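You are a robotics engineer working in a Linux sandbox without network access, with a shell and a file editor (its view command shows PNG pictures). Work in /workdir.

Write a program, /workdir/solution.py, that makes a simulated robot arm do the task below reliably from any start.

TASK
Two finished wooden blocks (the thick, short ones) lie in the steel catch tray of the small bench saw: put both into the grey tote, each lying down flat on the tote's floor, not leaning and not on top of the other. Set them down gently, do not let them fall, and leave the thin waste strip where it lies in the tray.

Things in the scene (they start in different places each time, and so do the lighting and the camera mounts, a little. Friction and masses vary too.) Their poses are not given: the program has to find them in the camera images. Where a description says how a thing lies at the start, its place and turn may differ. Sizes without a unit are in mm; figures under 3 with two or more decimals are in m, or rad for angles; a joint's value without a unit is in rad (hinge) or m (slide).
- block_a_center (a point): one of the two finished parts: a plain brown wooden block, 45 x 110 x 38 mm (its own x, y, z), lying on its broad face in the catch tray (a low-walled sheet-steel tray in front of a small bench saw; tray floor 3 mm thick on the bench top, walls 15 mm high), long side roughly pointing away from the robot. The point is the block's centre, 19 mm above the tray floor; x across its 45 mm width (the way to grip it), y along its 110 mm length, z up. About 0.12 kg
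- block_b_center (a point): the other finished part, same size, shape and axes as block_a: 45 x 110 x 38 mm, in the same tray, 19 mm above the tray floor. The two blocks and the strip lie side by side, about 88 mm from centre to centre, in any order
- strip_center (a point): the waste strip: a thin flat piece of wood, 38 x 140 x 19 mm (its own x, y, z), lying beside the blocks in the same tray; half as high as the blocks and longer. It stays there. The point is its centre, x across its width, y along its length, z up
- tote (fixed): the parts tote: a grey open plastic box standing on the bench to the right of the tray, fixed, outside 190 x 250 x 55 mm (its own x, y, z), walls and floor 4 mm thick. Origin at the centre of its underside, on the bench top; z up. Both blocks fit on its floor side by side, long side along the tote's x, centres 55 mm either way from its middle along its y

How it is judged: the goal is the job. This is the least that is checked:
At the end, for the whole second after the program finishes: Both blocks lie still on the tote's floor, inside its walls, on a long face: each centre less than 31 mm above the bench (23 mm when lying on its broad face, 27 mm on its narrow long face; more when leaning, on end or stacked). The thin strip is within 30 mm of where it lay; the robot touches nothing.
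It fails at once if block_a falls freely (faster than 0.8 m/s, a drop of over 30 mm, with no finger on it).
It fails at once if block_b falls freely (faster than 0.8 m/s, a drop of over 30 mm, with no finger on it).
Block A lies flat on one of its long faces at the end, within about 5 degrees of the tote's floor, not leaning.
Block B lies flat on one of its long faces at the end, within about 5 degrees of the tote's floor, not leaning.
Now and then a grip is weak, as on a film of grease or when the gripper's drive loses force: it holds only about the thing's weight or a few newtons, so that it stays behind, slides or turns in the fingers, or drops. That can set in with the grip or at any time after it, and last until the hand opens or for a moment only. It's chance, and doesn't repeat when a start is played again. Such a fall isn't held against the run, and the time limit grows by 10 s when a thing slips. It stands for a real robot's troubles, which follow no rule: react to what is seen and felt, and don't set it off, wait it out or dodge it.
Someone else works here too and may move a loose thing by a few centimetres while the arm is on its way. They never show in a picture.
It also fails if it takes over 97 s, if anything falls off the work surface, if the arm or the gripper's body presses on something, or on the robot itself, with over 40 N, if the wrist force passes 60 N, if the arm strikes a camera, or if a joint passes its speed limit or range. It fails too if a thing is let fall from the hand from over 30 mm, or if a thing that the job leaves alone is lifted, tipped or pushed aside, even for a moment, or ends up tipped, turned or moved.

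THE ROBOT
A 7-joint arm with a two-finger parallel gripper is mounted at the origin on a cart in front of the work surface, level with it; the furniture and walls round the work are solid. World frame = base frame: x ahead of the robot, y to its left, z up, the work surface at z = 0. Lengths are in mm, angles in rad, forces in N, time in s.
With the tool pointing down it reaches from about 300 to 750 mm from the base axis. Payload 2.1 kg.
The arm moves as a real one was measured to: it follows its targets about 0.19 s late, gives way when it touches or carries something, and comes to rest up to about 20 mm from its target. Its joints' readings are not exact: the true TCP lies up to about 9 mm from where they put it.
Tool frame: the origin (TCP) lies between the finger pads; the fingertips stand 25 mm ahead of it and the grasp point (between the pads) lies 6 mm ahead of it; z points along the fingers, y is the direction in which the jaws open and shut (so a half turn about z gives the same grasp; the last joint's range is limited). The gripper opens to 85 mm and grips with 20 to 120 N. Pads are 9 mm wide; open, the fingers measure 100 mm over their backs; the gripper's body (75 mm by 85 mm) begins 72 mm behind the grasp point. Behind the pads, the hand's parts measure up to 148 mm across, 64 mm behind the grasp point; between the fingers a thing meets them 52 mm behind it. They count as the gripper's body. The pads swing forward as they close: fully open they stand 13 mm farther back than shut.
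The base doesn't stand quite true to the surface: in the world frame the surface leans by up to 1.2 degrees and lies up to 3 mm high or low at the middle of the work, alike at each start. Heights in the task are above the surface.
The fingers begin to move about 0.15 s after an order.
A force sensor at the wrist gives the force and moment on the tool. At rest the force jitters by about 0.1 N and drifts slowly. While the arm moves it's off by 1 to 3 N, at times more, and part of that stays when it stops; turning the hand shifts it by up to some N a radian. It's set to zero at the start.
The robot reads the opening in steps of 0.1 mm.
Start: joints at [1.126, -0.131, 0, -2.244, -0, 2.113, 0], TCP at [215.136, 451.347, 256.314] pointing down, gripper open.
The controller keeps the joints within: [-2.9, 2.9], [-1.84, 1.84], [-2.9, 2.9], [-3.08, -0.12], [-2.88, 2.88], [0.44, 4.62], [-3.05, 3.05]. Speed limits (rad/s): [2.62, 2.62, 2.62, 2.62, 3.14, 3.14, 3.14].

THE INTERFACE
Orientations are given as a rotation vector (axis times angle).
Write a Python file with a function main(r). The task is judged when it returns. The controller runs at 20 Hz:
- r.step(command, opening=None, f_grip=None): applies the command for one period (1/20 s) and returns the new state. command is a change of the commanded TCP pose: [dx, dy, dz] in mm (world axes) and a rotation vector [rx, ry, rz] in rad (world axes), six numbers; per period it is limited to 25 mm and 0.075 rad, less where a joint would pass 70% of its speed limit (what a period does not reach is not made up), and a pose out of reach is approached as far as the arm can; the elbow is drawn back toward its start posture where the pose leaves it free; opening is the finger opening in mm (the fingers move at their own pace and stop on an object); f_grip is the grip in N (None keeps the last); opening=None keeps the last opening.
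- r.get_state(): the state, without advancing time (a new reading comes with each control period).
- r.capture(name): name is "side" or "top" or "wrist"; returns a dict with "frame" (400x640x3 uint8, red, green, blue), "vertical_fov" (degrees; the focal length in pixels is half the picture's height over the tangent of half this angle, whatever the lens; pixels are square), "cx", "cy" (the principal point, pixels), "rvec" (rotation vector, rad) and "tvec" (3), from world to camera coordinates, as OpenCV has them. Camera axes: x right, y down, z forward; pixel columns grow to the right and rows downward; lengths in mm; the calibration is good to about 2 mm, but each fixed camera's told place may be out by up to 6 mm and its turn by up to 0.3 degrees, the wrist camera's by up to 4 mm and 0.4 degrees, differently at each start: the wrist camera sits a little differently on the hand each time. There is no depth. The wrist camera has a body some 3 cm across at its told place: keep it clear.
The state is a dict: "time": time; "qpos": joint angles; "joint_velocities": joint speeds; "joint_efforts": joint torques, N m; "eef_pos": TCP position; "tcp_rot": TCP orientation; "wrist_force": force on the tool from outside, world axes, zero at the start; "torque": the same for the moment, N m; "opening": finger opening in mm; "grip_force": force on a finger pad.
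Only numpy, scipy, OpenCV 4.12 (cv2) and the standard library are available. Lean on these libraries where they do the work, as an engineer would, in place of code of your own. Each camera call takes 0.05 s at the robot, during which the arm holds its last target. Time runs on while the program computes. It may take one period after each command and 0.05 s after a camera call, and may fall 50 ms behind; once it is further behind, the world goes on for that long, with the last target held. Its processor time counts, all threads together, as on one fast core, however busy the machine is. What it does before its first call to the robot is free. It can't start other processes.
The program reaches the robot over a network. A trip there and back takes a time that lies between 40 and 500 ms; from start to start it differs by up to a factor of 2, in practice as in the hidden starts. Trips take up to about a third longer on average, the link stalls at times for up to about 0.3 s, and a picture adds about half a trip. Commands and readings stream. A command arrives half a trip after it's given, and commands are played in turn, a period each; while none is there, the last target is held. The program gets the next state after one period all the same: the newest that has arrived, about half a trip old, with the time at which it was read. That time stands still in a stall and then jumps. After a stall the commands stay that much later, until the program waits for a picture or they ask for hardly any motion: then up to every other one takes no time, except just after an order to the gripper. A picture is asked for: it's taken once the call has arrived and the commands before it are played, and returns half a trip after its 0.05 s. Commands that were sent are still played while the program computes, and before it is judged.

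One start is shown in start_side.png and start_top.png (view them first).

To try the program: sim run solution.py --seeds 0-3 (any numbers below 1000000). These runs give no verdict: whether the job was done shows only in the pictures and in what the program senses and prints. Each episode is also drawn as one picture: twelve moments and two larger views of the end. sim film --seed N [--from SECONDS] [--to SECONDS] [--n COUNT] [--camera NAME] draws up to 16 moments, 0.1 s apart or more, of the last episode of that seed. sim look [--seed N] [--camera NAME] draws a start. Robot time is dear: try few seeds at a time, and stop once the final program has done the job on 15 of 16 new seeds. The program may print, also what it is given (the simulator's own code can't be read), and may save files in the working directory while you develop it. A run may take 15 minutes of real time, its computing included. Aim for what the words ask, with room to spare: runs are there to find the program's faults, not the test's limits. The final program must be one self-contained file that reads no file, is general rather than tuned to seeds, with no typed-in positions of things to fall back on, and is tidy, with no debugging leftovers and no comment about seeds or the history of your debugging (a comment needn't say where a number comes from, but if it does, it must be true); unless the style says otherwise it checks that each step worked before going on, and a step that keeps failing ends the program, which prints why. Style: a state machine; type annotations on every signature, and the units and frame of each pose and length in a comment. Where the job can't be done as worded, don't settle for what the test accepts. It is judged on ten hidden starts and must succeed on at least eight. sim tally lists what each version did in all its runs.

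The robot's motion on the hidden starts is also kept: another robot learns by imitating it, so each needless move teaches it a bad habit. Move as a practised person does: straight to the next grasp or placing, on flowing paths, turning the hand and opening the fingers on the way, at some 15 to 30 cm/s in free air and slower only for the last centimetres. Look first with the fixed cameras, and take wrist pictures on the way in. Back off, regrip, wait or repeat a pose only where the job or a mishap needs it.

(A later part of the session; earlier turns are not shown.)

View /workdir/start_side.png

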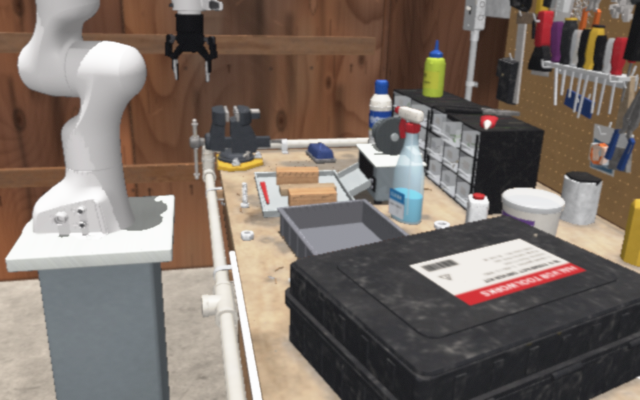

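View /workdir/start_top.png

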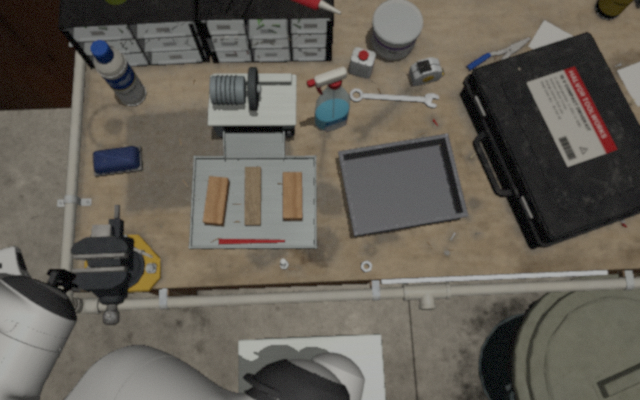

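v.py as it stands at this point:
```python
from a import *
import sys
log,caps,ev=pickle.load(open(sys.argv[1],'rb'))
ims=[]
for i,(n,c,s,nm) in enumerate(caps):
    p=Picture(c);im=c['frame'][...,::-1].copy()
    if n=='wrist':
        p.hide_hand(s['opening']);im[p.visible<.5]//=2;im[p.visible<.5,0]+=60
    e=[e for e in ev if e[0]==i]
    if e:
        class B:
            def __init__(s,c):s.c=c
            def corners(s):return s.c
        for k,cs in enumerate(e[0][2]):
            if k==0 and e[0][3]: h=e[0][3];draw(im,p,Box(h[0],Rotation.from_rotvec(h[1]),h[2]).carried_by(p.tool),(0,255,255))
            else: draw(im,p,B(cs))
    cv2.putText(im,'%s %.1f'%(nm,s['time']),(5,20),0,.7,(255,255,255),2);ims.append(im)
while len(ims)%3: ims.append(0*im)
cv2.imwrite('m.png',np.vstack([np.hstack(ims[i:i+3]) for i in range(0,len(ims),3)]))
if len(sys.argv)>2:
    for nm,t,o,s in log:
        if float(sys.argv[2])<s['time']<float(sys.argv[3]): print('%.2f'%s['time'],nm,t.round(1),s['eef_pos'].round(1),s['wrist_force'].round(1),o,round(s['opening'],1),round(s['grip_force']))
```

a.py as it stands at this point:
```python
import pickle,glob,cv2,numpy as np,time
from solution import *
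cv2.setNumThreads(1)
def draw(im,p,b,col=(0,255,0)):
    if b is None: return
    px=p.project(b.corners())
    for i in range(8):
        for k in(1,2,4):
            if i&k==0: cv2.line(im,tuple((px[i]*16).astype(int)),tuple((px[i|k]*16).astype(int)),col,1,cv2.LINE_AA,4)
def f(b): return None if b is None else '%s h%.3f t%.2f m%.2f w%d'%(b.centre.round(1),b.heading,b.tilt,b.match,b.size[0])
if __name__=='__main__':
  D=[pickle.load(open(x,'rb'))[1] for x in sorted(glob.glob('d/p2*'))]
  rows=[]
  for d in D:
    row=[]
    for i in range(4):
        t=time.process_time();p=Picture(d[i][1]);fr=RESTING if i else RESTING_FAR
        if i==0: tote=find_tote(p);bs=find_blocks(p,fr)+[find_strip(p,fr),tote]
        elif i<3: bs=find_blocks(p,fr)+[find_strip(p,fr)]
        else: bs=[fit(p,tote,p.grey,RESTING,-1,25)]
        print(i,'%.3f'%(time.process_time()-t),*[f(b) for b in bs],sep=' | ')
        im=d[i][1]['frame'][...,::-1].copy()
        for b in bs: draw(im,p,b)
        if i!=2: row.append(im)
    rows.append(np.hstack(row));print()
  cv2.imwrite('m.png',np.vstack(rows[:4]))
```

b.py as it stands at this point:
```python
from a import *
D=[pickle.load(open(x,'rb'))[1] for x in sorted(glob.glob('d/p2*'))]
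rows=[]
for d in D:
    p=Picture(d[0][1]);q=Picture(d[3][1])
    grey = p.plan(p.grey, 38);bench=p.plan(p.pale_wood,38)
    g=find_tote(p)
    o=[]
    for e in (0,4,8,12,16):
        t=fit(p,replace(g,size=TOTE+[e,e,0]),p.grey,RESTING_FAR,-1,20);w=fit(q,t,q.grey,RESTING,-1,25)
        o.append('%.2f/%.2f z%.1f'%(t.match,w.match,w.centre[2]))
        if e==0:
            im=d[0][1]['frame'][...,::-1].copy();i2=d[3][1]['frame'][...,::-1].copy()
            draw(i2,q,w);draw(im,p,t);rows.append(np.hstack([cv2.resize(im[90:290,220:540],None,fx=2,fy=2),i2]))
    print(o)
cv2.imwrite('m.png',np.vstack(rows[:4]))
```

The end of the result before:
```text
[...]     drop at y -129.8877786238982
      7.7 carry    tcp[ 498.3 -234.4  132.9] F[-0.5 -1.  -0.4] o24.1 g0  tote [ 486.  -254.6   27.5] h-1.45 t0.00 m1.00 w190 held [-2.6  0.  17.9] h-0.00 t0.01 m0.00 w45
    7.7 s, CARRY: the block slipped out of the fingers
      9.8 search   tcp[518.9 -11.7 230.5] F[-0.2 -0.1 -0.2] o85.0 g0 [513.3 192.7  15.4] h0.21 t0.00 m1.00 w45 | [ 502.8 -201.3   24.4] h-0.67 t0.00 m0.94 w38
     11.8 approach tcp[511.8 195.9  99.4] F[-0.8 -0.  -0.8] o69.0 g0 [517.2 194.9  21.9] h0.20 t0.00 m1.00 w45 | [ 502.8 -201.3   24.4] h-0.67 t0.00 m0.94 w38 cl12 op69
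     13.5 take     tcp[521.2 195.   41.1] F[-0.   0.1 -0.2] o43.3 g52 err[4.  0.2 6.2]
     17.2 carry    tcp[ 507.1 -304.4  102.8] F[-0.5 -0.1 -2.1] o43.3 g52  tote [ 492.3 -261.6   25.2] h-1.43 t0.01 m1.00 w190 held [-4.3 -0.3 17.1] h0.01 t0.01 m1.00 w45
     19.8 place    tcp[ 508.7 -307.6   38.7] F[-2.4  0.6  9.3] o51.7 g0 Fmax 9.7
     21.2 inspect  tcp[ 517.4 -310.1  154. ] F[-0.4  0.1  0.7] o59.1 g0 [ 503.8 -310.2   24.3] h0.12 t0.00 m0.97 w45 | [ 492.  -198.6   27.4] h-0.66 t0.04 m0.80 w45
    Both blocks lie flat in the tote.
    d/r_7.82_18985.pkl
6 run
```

```bash
cd /workdir; python3 v.py d/r_27.92_18931.pkl 12.5 14; cp m.png m2.png; echo;python3 v.py d/r_-24.67_18964.pkl 13 14.5; echo; python3 v.py d/r_-24.67_18964.pkl 28.5 31; cp m.png m3.png; python3 v.py d/r_5.66_18985.pkl; python3 -c "
import cv2,numpy as np
cv2.imwrite('m.png',np.vstack([cv2.imread('m2.png')[:800],cv2.imread('m3.png')[:800],cv2.imread('m.png')[:800]]))"
```

View /workdir/m.png

```text
12.57 take [526.6 -57.7  48. ] [531.  -59.5  96.3] [-0.8 -0.2  1. ] 62.035493527035854 62.0 0
12.62 take [526.6 -57.7  48. ] [530.2 -58.1  93.1] [-0.7  0.4  0.8] 0.0 62.0 0
12.67 take [526.6 -57.7  48. ] [529.5 -57.   88.8] [-0.4  0.2  0.4] 0.0 62.0 0
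12.70 take [526.6 -57.7  48. ] [529.  -56.6  85.4] [0.2 0.5 0.2] 0.0 62.0 0
12.75 take [526.6 -57.7  48. ] [528.3 -56.3  79.8] [-1.8  0.4 12.2] 0.0 62.0 9
12.80 take [526.6 -57.7  48. ] [528.5 -56.4  80.1] [-1.6  0.4  2.2] 0.0 62.0 0
12.85 take [526.6 -57.7  48. ] [529.1 -56.1  79.6] [-6.7 -0.4 24.3] 0.0 62.0 14
12.92 take [526.6 -57.7  49.1] [529.  -56.1  79.6] [-5.9  0.8 19.9] 62.035493527035854 62.0 10
12.97 take [526.6 -57.7  52.2] [529.1 -56.1  79.6] [-7.4  0.8 20.8] 62.035493527035854 62.0 10
13.02 take [526.6 -57.7  56.7] [529.1 -56.1  79.6] [-7.4  0.9 20.6] 62.035493527035854 62.0 10
13.07 take [526.6 -57.7  61.9] [529.1 -56.1  79.6] [-7.4  0.8 20.8] 62.035493527035854 62.0 10
13.12 take [526.6 -57.7  67.3] [529.1 -56.1  79.6] [-9.  -2.8 25.8] 62.035493527035854 61.6 14
13.17 take [526.6 -57.7  72.3] [529.3 -59.2  81. ] [-9.  -4.3 20.4] 62.035493527035854 54.9 10
13.20 take [526.6 -57.7  76.4] [529.3 -61.5  81.8] [-7.3 -6.8 23.6] 62.035493527035854 50.1 12
13.25 take [526.6 -57.7  79. ] [529.5 -65.1  82.9] [-6.7 -7.1 22.1] 62.035493527035854 42.5 11
13.30 take [526.6 -57.7  79.6] [529.7 -68.7  83.7] [-7.  -8.7 22.1] 62.035493527035854 35.0 11
13.34 take [526.6 -57.7  81.6] [529.8 -71.6  84.2] [ -7.3 -10.2  22.9] 62.035493527035854 28.7 11
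13.39 take [526.6 -57.7  83.6] [529.8 -75.2  84.6] [ -6.2 -12.2  22.1] 62.035493527035854 21.3 11
13.44 take [526.6 -57.7  85.6] [530.  -78.7  84.9] [ -5.1 -14.2  19.9] 62.035493527035854 13.8 10
13.48 take [526.6 -57.7  87.6] [530.  -79.4  84.8] [-3.6  7.9 18.3] 62.035493527035854 16.0 10
13.48 take [526.6 -57.7  89.6] [530.  -79.4  84.8] [-3.6  7.9 18.3] 62.035493527035854 16.0 10
13.53 take [526.6 -57.7  91.6] [530.1 -74.7  84.8] [-8.7 -6.9 17.8] 62.035493527035854 23.4 9
13.58 take [526.6 -57.7  93.6] [529.9 -71.6  84.4] [-6.8  1.3 13.6] 62.035493527035854 31.0 7
13.63 take [526.6 -57.7  95.6] [529.6 -67.7  83.8] [-3.7 -0.7  8.1] 62.035493527035854 38.4 4
13.67 take [526.6 -57.7  97.6] [529.3 -65.4  83.3] [0.1 0.5 1.9] 62.035493527035854 43.4 1
13.72 take [526.6 -57.7  99.6] [529.2 -62.2  82.3] [-0.  -0.1  0.7] 62.035493527035854 50.9 0
13.77 take [526.6 -57.7  99.6] [529.  -59.7  81.4] [-0.4  0.5 -0.4] 62.035493527035854 58.5 0
13.89 take [526.6 -57.7  99.6] [529.3 -57.6  81.2] [-0.3  0.1  0.2] 62.035493527035854 62.0 0
13.94 approach [526.6 -57.7 100.7] [529.6 -57.6  81.4] [-0.2 -0.  -0. ] 62.035493527035854 62.0 0

13.15 take [456.4 -75.2  32.9] [456.  -75.8  45.4] [ 0.7 -0.4 -0. ] 0.0 69.0 0
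13.20 take [456.4 -75.2  32.9] [455.5 -75.7  41.4] [ 0.9 -0.3 -0.1] 0.0 69.0 0
13.32 take [456.4 -75.2  32.9] [454.5 -75.6  36.2] [ 0.  -0.4 -0.3] 0.0 69.0 0
13.37 take [456.4 -75.2  32.9] [454.4 -75.5  35.6] [ 0.1 -0.2 -0.4] 0.0 69.0 0
13.41 take [456.4 -75.2  32.9] [454.4 -75.5  35.6] [ 0.  -0.1  0.2] 0.0 69.0 0
13.46 take [456.4 -75.2  32.9] [454.7 -75.5  35.7] [0.1 0.  0.2] 0.0 69.0 0
13.51 take [456.4 -75.2  32.9] [454.9 -75.5  35.8] [ 0.3 -0.1  0.2] 0.0 69.0 0
13.52 take [456.4 -75.2  32.9] [454.9 -75.5  35.8] [ 0.2 -0.  -0.1] 0.0 69.0 0
13.52 take [456.4 -75.2  32.9] [454.9 -75.5  35.8] [ 0.2 -0.  -0.1] 0.0 69.0 0
13.52 take [456.4 -75.2  32.9] [454.9 -75.5  35.8] [ 0.2 -0.  -0.1] 0.0 69.0 0
13.52 take [456.4 -75.2  32.9] [454.9 -75.5  35.8] [ 0.2 -0.  -0.1] 0.0 69.0 0
13.72 take [456.4 -75.2  32.9] [457.3 -70.8  38.5] [-2.5 17.   2.3] 0.0 45.0 51
13.78 carry [456.4 -75.2  34.1] [457.1 -70.5  38.5] [-0.7  2.9  4.9] 0.0 44.8 57
13.82 carry [456.4 -75.2  37.5] [457.2 -70.5  38.5] [-0.9  2.8  3.5] 0.0 44.8 57
13.88 carry [456.4 -75.2  42.7] [457.1 -70.5  38.5] [-1.1  2.2  3.5] 0.0 44.8 57
13.97 carry [456.4 -75.2  49.4] [457.1 -70.5  38.5] [-1.2  1.9  3.5] 0.0 44.8 57
14.03 carry [456.4 -75.2  57.2] [457.1 -70.5  38.5] [-1.1  2.   3.5] 0.0 44.8 57
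14.04 carry [456.4 -75.2  65.9] [457.1 -70.5  38.5] [-1.2  2.   3.5] 0.0 44.8 57
14.09 carry [456.4 -75.2  75.1] [457.1 -70.6  38.5] [-1.3  2.1  3.5] 0.0 44.8 57
14.14 carry [456.4 -75.2  84.5] [457.2 -70.5  38.5] [-1.3  2.1  3.5] 0.0 44.8 57
14.19 carry [456.4 -75.2  93.7] [457.1 -70.5  38.5] [-1.1  2.   3.6] 0.0 44.8 57
14.24 carry [456.3 -76.2 102.4] [457.2 -70.5  38.5] [-1.1  2.1  3.5] 0.0 44.8 57
14.29 carry [455.8 -79.3 110.3] [457.2 -70.6  38.5] [-1.2  2.   3.5] 0.0 44.8 57
14.34 carry [455.1 -84.3 117. ] [457.2 -70.5  38.5] [-1.2  2.   2.7] 0.0 44.8 57
14.43 carry [454.1 -90.9 122.2] [457.3 -70.6  38.7] [-0.1  2.  -3.6] 0.0 44.8 56
14.47 carry [452.8 -99.  125.6] [457.3 -70.6  38.8] [ 0.7  2.1 -8.3] 0.0 44.8 55

28.54 place [ 412.7 -252.    37.2] [ 413.2 -251.1   84.2] [ 0.3  0.1 -0.7] 0.0 43.4 52
28.59 place [ 412.7 -252.    35.9] [ 413.3 -251.3   78.3] [0.1 0.4 0.8] 0.0 43.4 52
28.64 place [ 412.7 -252.    34.7] [ 413.2 -251.3   72. ] [-0.3  0.3 -0.2] 0.0 43.4 52
28.69 place [ 412.7 -252.    33.4] [ 412.9 -251.2   65.7] [-0.3  0.  -0.9] 0.0 43.4 52
28.74 place [ 412.7 -252.    32.2] [ 412.6 -251.1   59.9] [-0.3 -0.3 -1.6] 0.0 43.4 52
28.77 place [ 412.7 -252.    30.9] [ 412.4 -251.    56.5] [ 0.1  0.1 -2.3] 0.0 43.4 52
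28.82 place [ 412.7 -252.    29.7] [ 412.2 -251.    52.3] [-0.7  1.3 -2.4] 0.0 43.4 52
28.88 place [ 412.7 -252.    28.4] [ 412.1 -251.    49.2] [-0.  -0.1 -1.8] 0.0 43.4 52
28.94 place [ 412.7 -252.    27.2] [ 412.4 -251.2   46.7] [ 0.3  0.2 -1.1] 0.0 43.4 52
28.99 place [ 412.7 -252.    25.9] [ 412.8 -251.4   45.6] [-0.2 -0.  -1.1] 0.0 43.4 52
29.04 place [ 412.7 -252.    24.7] [ 413.1 -251.6   44.9] [ 0.1  0.1 -1.2] 0.0 43.4 52
29.09 place [ 412.7 -252.    23.4] [ 413.4 -251.8   44.3] [-0.1 -0.  -1.1] 0.0 43.4 52
29.14 place [ 412.7 -252.    22.2] [ 413.7 -251.9   43.8] [ 0.   0.  -0.8] 0.0 43.4 52
29.19 place [ 412.7 -252.    20.9] [ 413.8 -252.    43.2] [-0.2 -0.  -0.8] 0.0 43.4 52
29.25 place [ 412.7 -252.    19.7] [ 413.9 -252.    42.4] [-0.3  0.2 -0.5] 0.0 43.4 52
29.30 place [ 412.7 -252.    18.4] [ 413.9 -252.    41.4] [-0.   0.  -0.9] 0.0 43.4 52
29.35 place [ 412.7 -252.    17.2] [ 413.9 -252.    40.4] [ 0.3  0.  -0.9] 0.0 43.4 52
29.39 place [ 412.7 -252.    15.9] [ 413.9 -251.9   39.4] [ 0.2 -0.1 -0.8] 0.0 43.4 52
29.43 place [ 412.7 -252.    14.7] [ 413.9 -251.9   38.4] [-0.1  0.1 -1. ] 0.0 43.4 52
29.48 place [ 412.7 -252.    13.4] [ 413.8 -251.8   37. ] [-0.1  0.1 -0.8] 0.0 43.4 52
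29.53 place [ 412.7 -252.    12.2] [ 414.2 -252.    36.7] [0.3 0.2 1. ] 0.0 43.4 52
29.55 place [ 412.7 -252.    10.9] [ 414.4 -252.1   36.7] [0.  0.1 1.2] 0.0 43.4 52
29.55 place [ 412.7 -252.     9.7] [ 414.4 -252.1   36.7] [0.  0.1 1.2] 0.0 43.4 52
29.55 place [ 412.7 -252.     8.4] [ 414.4 -252.1   36.7] [0.  0.1 1.2] 0.0 43.4 52
29.55 place [ 412.7 -252.     7.2] [ 414.4 -252.1   36.7] [0.  0.1 1.2] 0.0 43.4 52
29.79 place [ 412.7 -252.     5.9] [ 415.4 -252.6   36.6] [-1.5  0.4  6.7] 0.0 43.4 53
29.84 place [ 412.7 -252.     4.7] [ 415.6 -252.8   36.6] [-1.5  0.6  7.5] 0.0 43.4 53
29.91 place [ 412.7 -252.     5.8] [ 415.9 -253.    36.6] [-1.8  0.4  8.5] 59.0 43.4 53
29.96 place [ 412.7 -252.     8.9] [ 416.1 -253.1   36.6] [-1.8  0.4  9.3] 59.0 43.4 53
30.01 place [ 412.7 -252.    13.3] [ 416.3 -253.2   36.5] [-2.1  0.6 10.1] 59.0 43.4 53
30.05 place [ 412.7 -252.    18.6] [ 416.6 -253.4   36.5] [-2.   0.9 11.1] 59.0 43.4 53
30.08 place [ 412.7 -252.    24. ] [ 416.7 -253.5   36.5] [-2.3  1.  11.6] 59.0 43.4 53
30.13 place [ 412.7 -252.    29.1] [ 416.9 -253.6   36.5] [-2.3  1.  12.5] 59.0 43.4 53
30.18 place [ 412.7 -252.    33.2] [ 417.2 -253.8   36.5] [-3.   0.8 13.3] 59.0 43.4 53
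30.24 place [ 412.7 -252.    35.9] [ 417.5 -253.9   36.4] [-2.8  0.9 14.4] 59.0 43.4 54
30.29 place [ 412.7 -252.    36.6] [ 417.7 -254.1   36.4] [-2.8  0.9 15.2] 59.0 43.4 54
30.34 place [ 412.7 -252.    38.6] [ 417.9 -254.3   36.4] [-2.9  0.6 16.2] 59.0 43.4 54
30.38 place [ 412.7 -252.    40.6] [ 418.2 -254.4   36.4] [-3.1  0.9 16.8] 59.0 43.4 54
30.43 place [ 412.7 -252.    42.6] [ 418.4 -254.6   36.4] [-3.3  1.1 17.6] 59.0 43.4 54
30.48 place [ 412.7 -252.    44.6] [ 418.7 -254.7   36.4] [-3.1  1.4 18.3] 59.0 43.4 54
30.53 place [ 412.7 -252.    46.6] [ 418.7 -254.8   36.4] [-4.4  2.5 21. ] 59.0 43.4 54
30.57 place [ 412.7 -252.    48.6] [ 418.7 -254.8   36.4] [-1.1  0.1  9.5] 59.0 44.1 34
30.62 place [ 412.7 -252.    50.6] [ 418.4 -254.4   34.6] [ 0.6 -0.2  0.8] 59.0 50.6 0
30.68 inspect [ 412.7 -252.    51.8] [ 417.3 -253.5   31. ] [ 0.2  0.3 -0.3] 59.0 57.8 0
30.72 inspect [ 412.7 -252.    55.1] [ 416.2 -252.5   28. ] [ 0.1  0.8 -0.6] 59.0 58.9 0
30.77 inspect [ 412.7 -252.    60.4] [ 416.3 -252.7   27.8] [-1.4  1.  -0. ] 59.0 59.1 0
30.82 inspect [ 412.7 -252.    67.1] [ 417.1 -253.2   28.7] [-0.2 -0.   0.4] 59.0 59.1 0
30.87 inspect [ 412.7 -252.    75.1] [ 418.2 -253.7   29.3] [ 0.1  0.1 -0.8] 59.0 59.1 0
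30.91 inspect [ 412.7 -252.    83.9] [ 419.1 -254.    30. ] [-0.   0.1 -0.7] 59.0 59.1 0
30.96 inspect [ 412.7 -252.    93.3] [ 420.3 -254.4   30.9] [ 0.3 -0.4  0. ] 59.0 59.1 0
```

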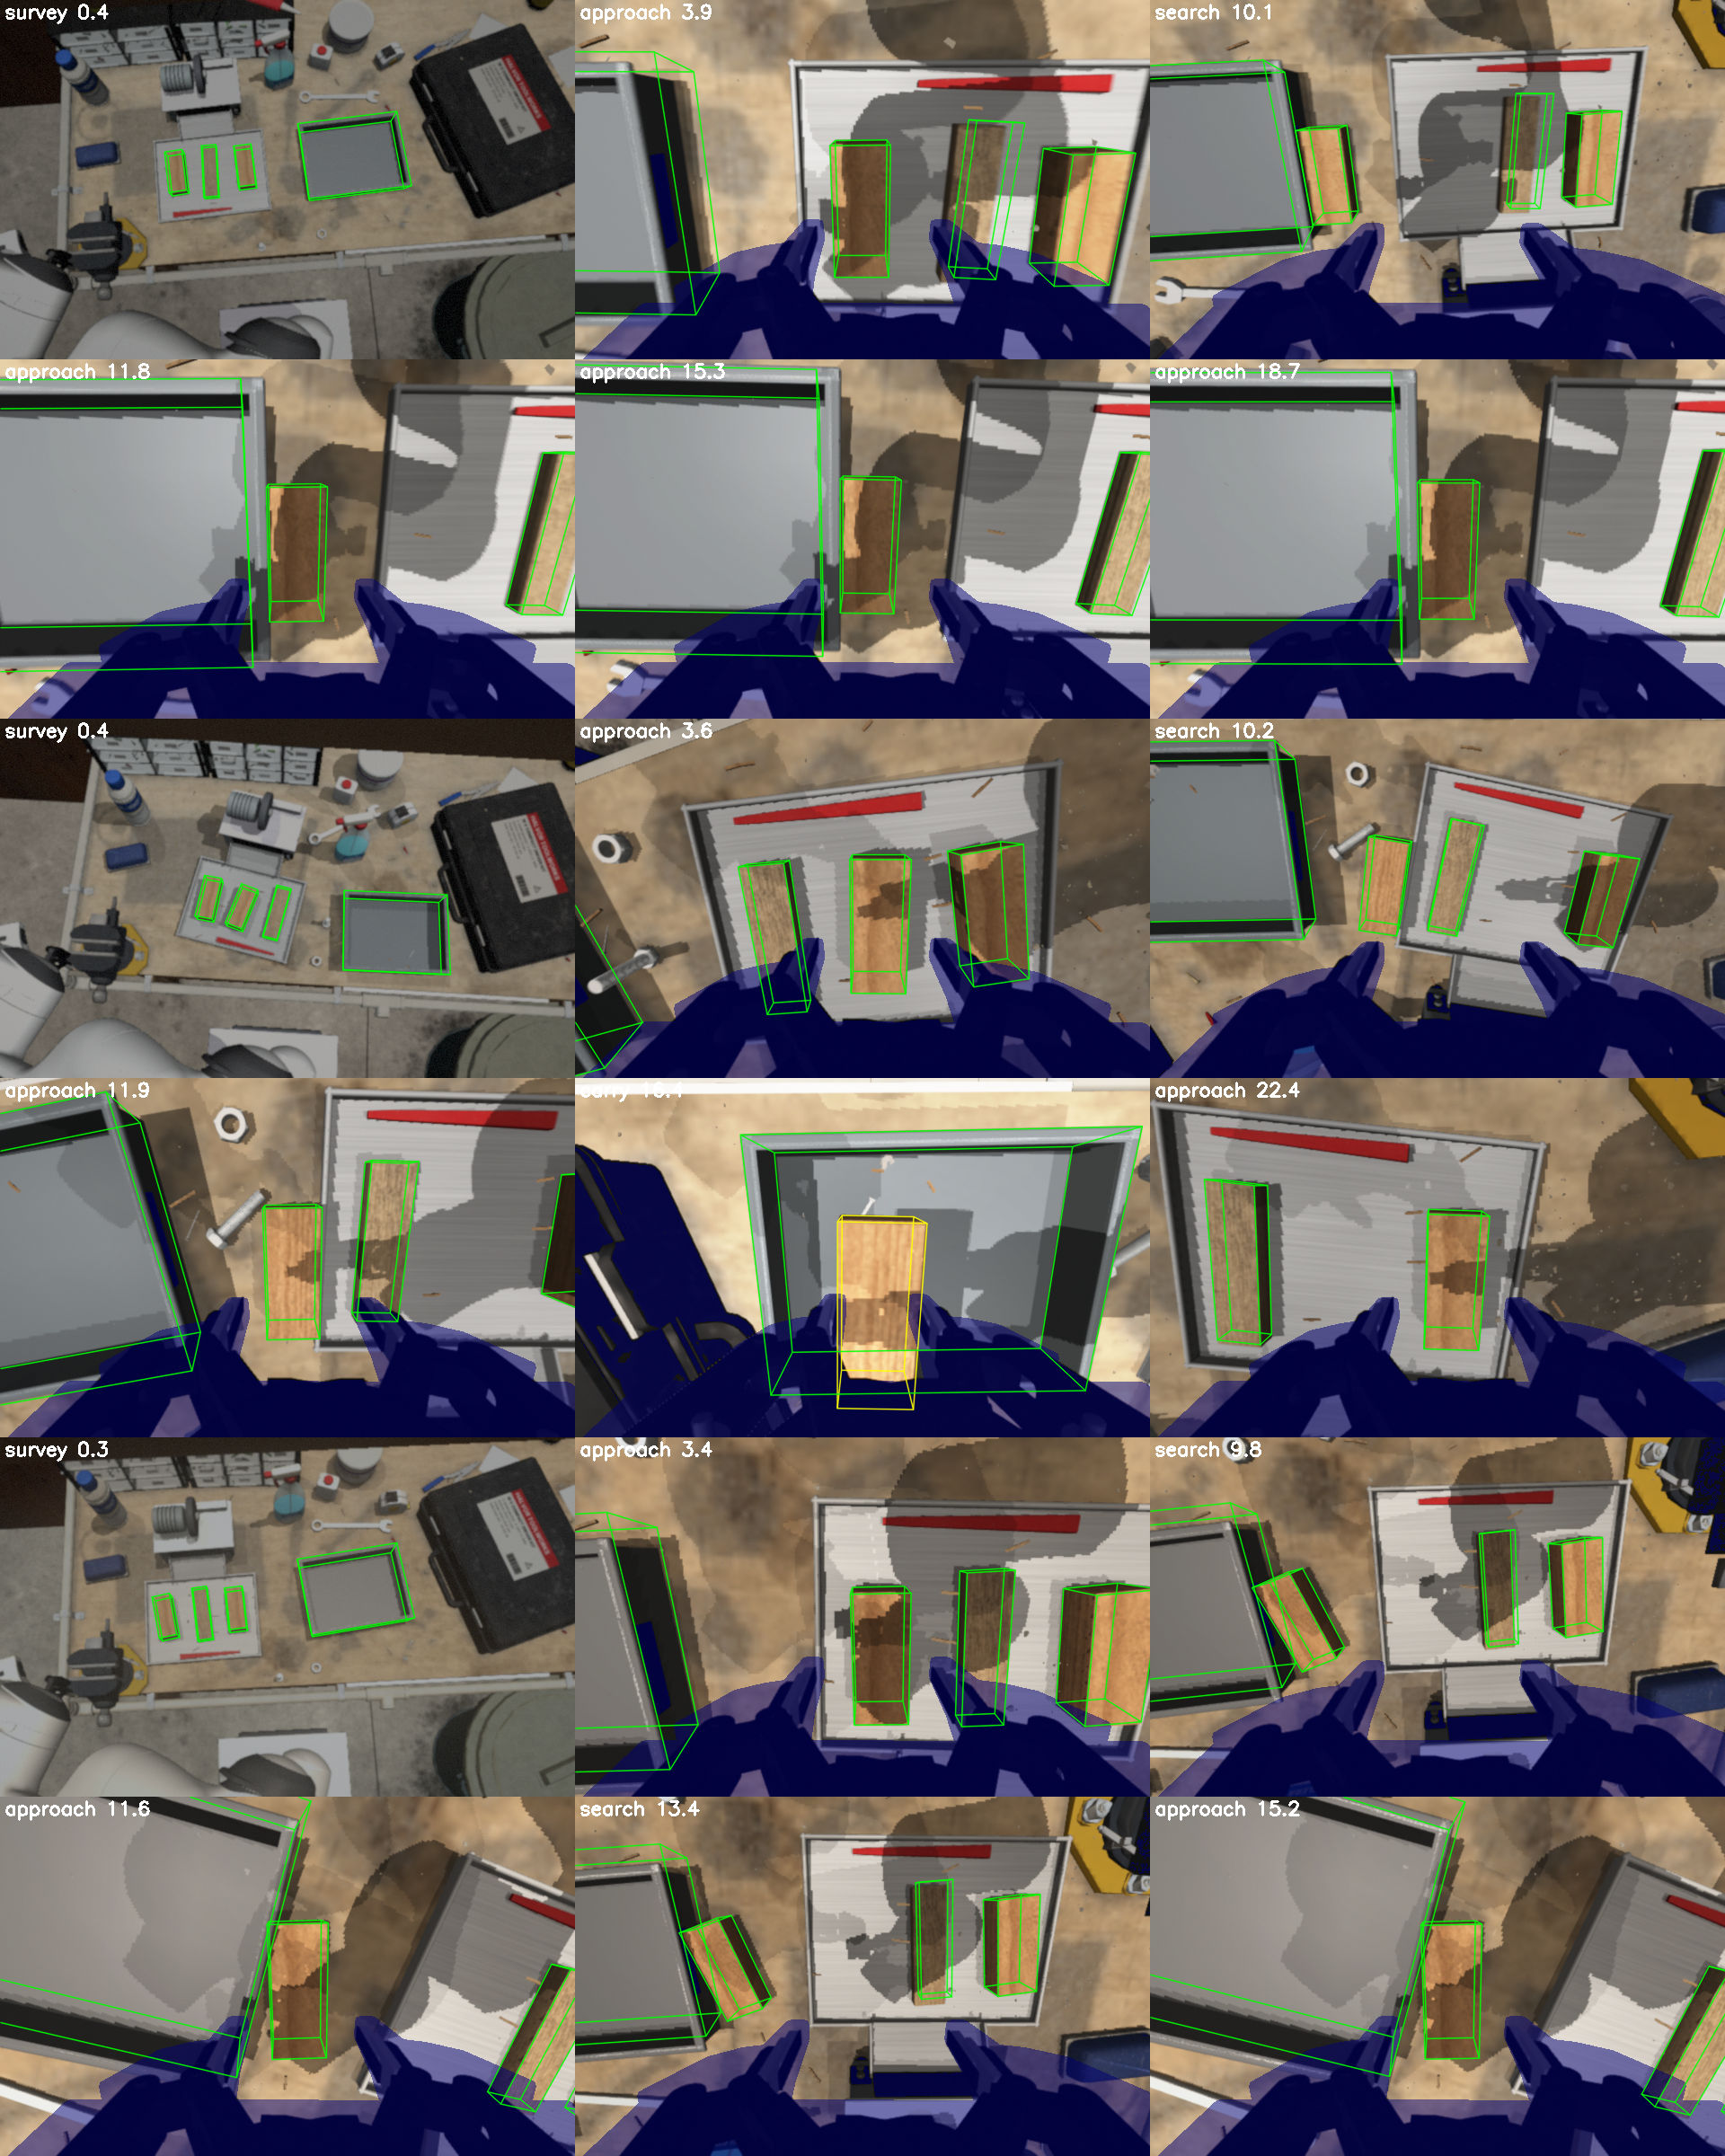

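```bash
cd /workdir; cat > b.py <<'E'
from a import *
fs=sorted(glob.glob('d/r_*'))
out=[]
for x in fs:
    caps=pickle.load(open(x,'rb'))[1]
    p=Picture(caps[0][1]);q=Picture(caps[1][1]);q.hide_hand(69)
    bl=find_blocks(p,RESTING_FAR,False);st=find_strip(p,RESTING_FAR,bl,150)
    best=[]
    c=np.mean([b.centre for b in bl+[st]],0)
    close=np.linalg.norm((plan_cells(0)-c)[...,:2],axis=-1)<200
    g=locate(np.maximum(p.plan(p.grey,12),p.plan(p.block,12))*close,.5*(1-p.plan(p.pale_wood,12)),np.array([216.,296,18]),9,1)[0]
    for w in range(200,226,4):
      for l in range(280,306,4):
        t=fit(p,replace(g,size=np.array([w,l,18.])),p.grey,RESTING_FAR,-1,16);best.append((round(t.match,2),w,l))
    m=max(best)[0];b=np.mean([k for k in best if k[0]>m-.03],0)
    t=fit(p,replace(g,size=np.array([b[1],b[2],18.])),p.grey,RESTING_FAR,-1,16)
    w=fit(q,t,q.grey,RESTING,-1,32)
    print(x,b.round(2),(t.centre-c).round(),f(w),(w.centre-t.centre).round(),(find_blocks(q,RESTING,False)[0].centre).round(), f(find_strip(q,RESTING,[st],55)))
E
OMP_NUM_THREADS=1 python3 b.py
```

```text
d/r_-18.25_18708.pkl [  0.85 222.   294.  ] [-10.  -2. -10.] [428.4 143.7   8.1] h-1.377 t0.02 m1.00 w222 [14. -5. -1.] [454.  61.  22.] [443.6 148.    9.4] h0.258 t0.00 m1.00 w38
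d/r_-24.67_18964.pkl [  0.76 216.67 283.33] [ 34.  33. -10.] [495.7 133.5   8.2] h-0.180 t0.01 m0.91 w216 [ 2. -0. -1.] [458.  99.  23.] [453.    6.3   8.1] h-0.199 t0.00 m1.00 w38
d/r_-4.34_18926.pkl [  0.85 222.   294.  ] [ -9.  -1. -10.] [424.1  81.1   5.2] h-1.521 t0.02 m1.00 w222 [13.  1. -4.] [438.  -5.  19.] [424.8 173.3   4.8] h0.116 t0.00 m0.76 w38
d/r_-7.98_18756.pkl [  0.85 221.6  292.8 ] [ -8.  -2. -10.] [461.2 146.6  10.8] h-1.559 t0.00 m1.00 w221 [2. 3. 2.] [473.  57.  22.] [473.9 151.6   8.4] h0.012 t0.00 m1.00 w38
d/r_-8.31_18628.pkl [  0.85 222.   294.  ] [ -4.   2. -10.] [489.6  56.8  10.2] h1.423 t0.00 m1.00 w222 [6. 1. 1.] [483. -35.  21.] [501.5 146.8  10.3] h-0.069 t0.01 m0.96 w38
d/r_-9.79_18626.pkl [  0.74 218.   282.  ] [ 17. -39. -10.] [505.5  82.8   2.6] h-0.026 t0.00 m0.90 w218 [-3. -8. -6.] [480.  32.  24.] [495.2 218.6   9.1] h-0.034 t0.00 m1.00 w38
d/r_16.22_18712.pkl [  0.74 212.   280.  ] [ 29. -38. -10.] [452.5  88.5   3.7] h0.098 t0.00 m0.94 w212 [12. -5. -5.] [438.  42.  24.] [410.8 218.8   7.6] h0.100 t0.00 m1.00 w38
d/r_2.32_18696.pkl [  0.71 216.   286.  ] [ 20. -39. -10.] [486.5 108.9   3.8] h-0.063 t0.00 m0.88 w216 [  7. -14.  -5.] [455.  61.  22.] [475.1 246.7   5.6] h-0.098 t0.00 m1.00 w38
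d/r_23.43_18921.pkl [  0.85 222.   294.  ] [ -9.   3. -10.] [476.2 141.2  13.5] h1.420 t0.00 m1.00 w222 [-3.  1.  4.] [467.  50.  23.] [486.1 139.9   8.9] h-0.085 t0.00 m0.99 w38
d/r_26.73_18436.pkl [  0.72 212.   288.  ] [ 33. -37. -10.] [556.8  87.2   8.2] h-0.025 t0.00 m0.17 w212 [ 23. -22.  -1.] [521.  47.  24.] [505.6 226.7   8.3] h0.087 t0.00 m1.00 w38
d/r_27.92_18931.pkl [  0.85 222.   294.  ] [ -9.  -1. -10.] [498.9 158.1  10.6] h-1.516 t0.01 m0.98 w222 [  3. -13.   2.] [510.  68.  25.] None
d/r_28.89_18626.pkl [  0.85 222.   296.  ] [ -8.  -0. -10.] [424.9 154.    9.6] h-1.413 t0.02 m1.00 w222 [8. 5. 1.] [429. 152.  25.] [451.6  63.8  12. ] h0.083 t0.00 m1.00 w38
d/r_5.47_18622.pkl [  0.85 222.   294.  ] [ -5.   1. -10.] [497.1 187.2   6.4] h1.375 t0.00 m0.97 w222 [ 3.  2. -3.] [489. 100.  28.] [496.9 190.3  14.9] h-0.142 t0.00 m1.00 w38
d/r_5.66_18985.pkl [  0.85 222.   292.  ] [-10.  -0. -10.] [463.5 190.3  13.6] h-1.520 t0.00 m1.00 w222 [11.  4.  5.] [480. 100.  24.] [474.4 191.7  10. ] h0.127 t0.00 m0.99 w38
d/r_7.82_18985.pkl [  0.67 219.33 284.67] [ 30. -31. -10.] [ 5.395e+02  1.616e+02 -3.000e-01] h0.278 t0.00 m0.79 w219 [ 7. -4. -9.] [526. 107.  22.] [485.  287.1   5.3] h0.234 t0.00 m0.95 w38
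```

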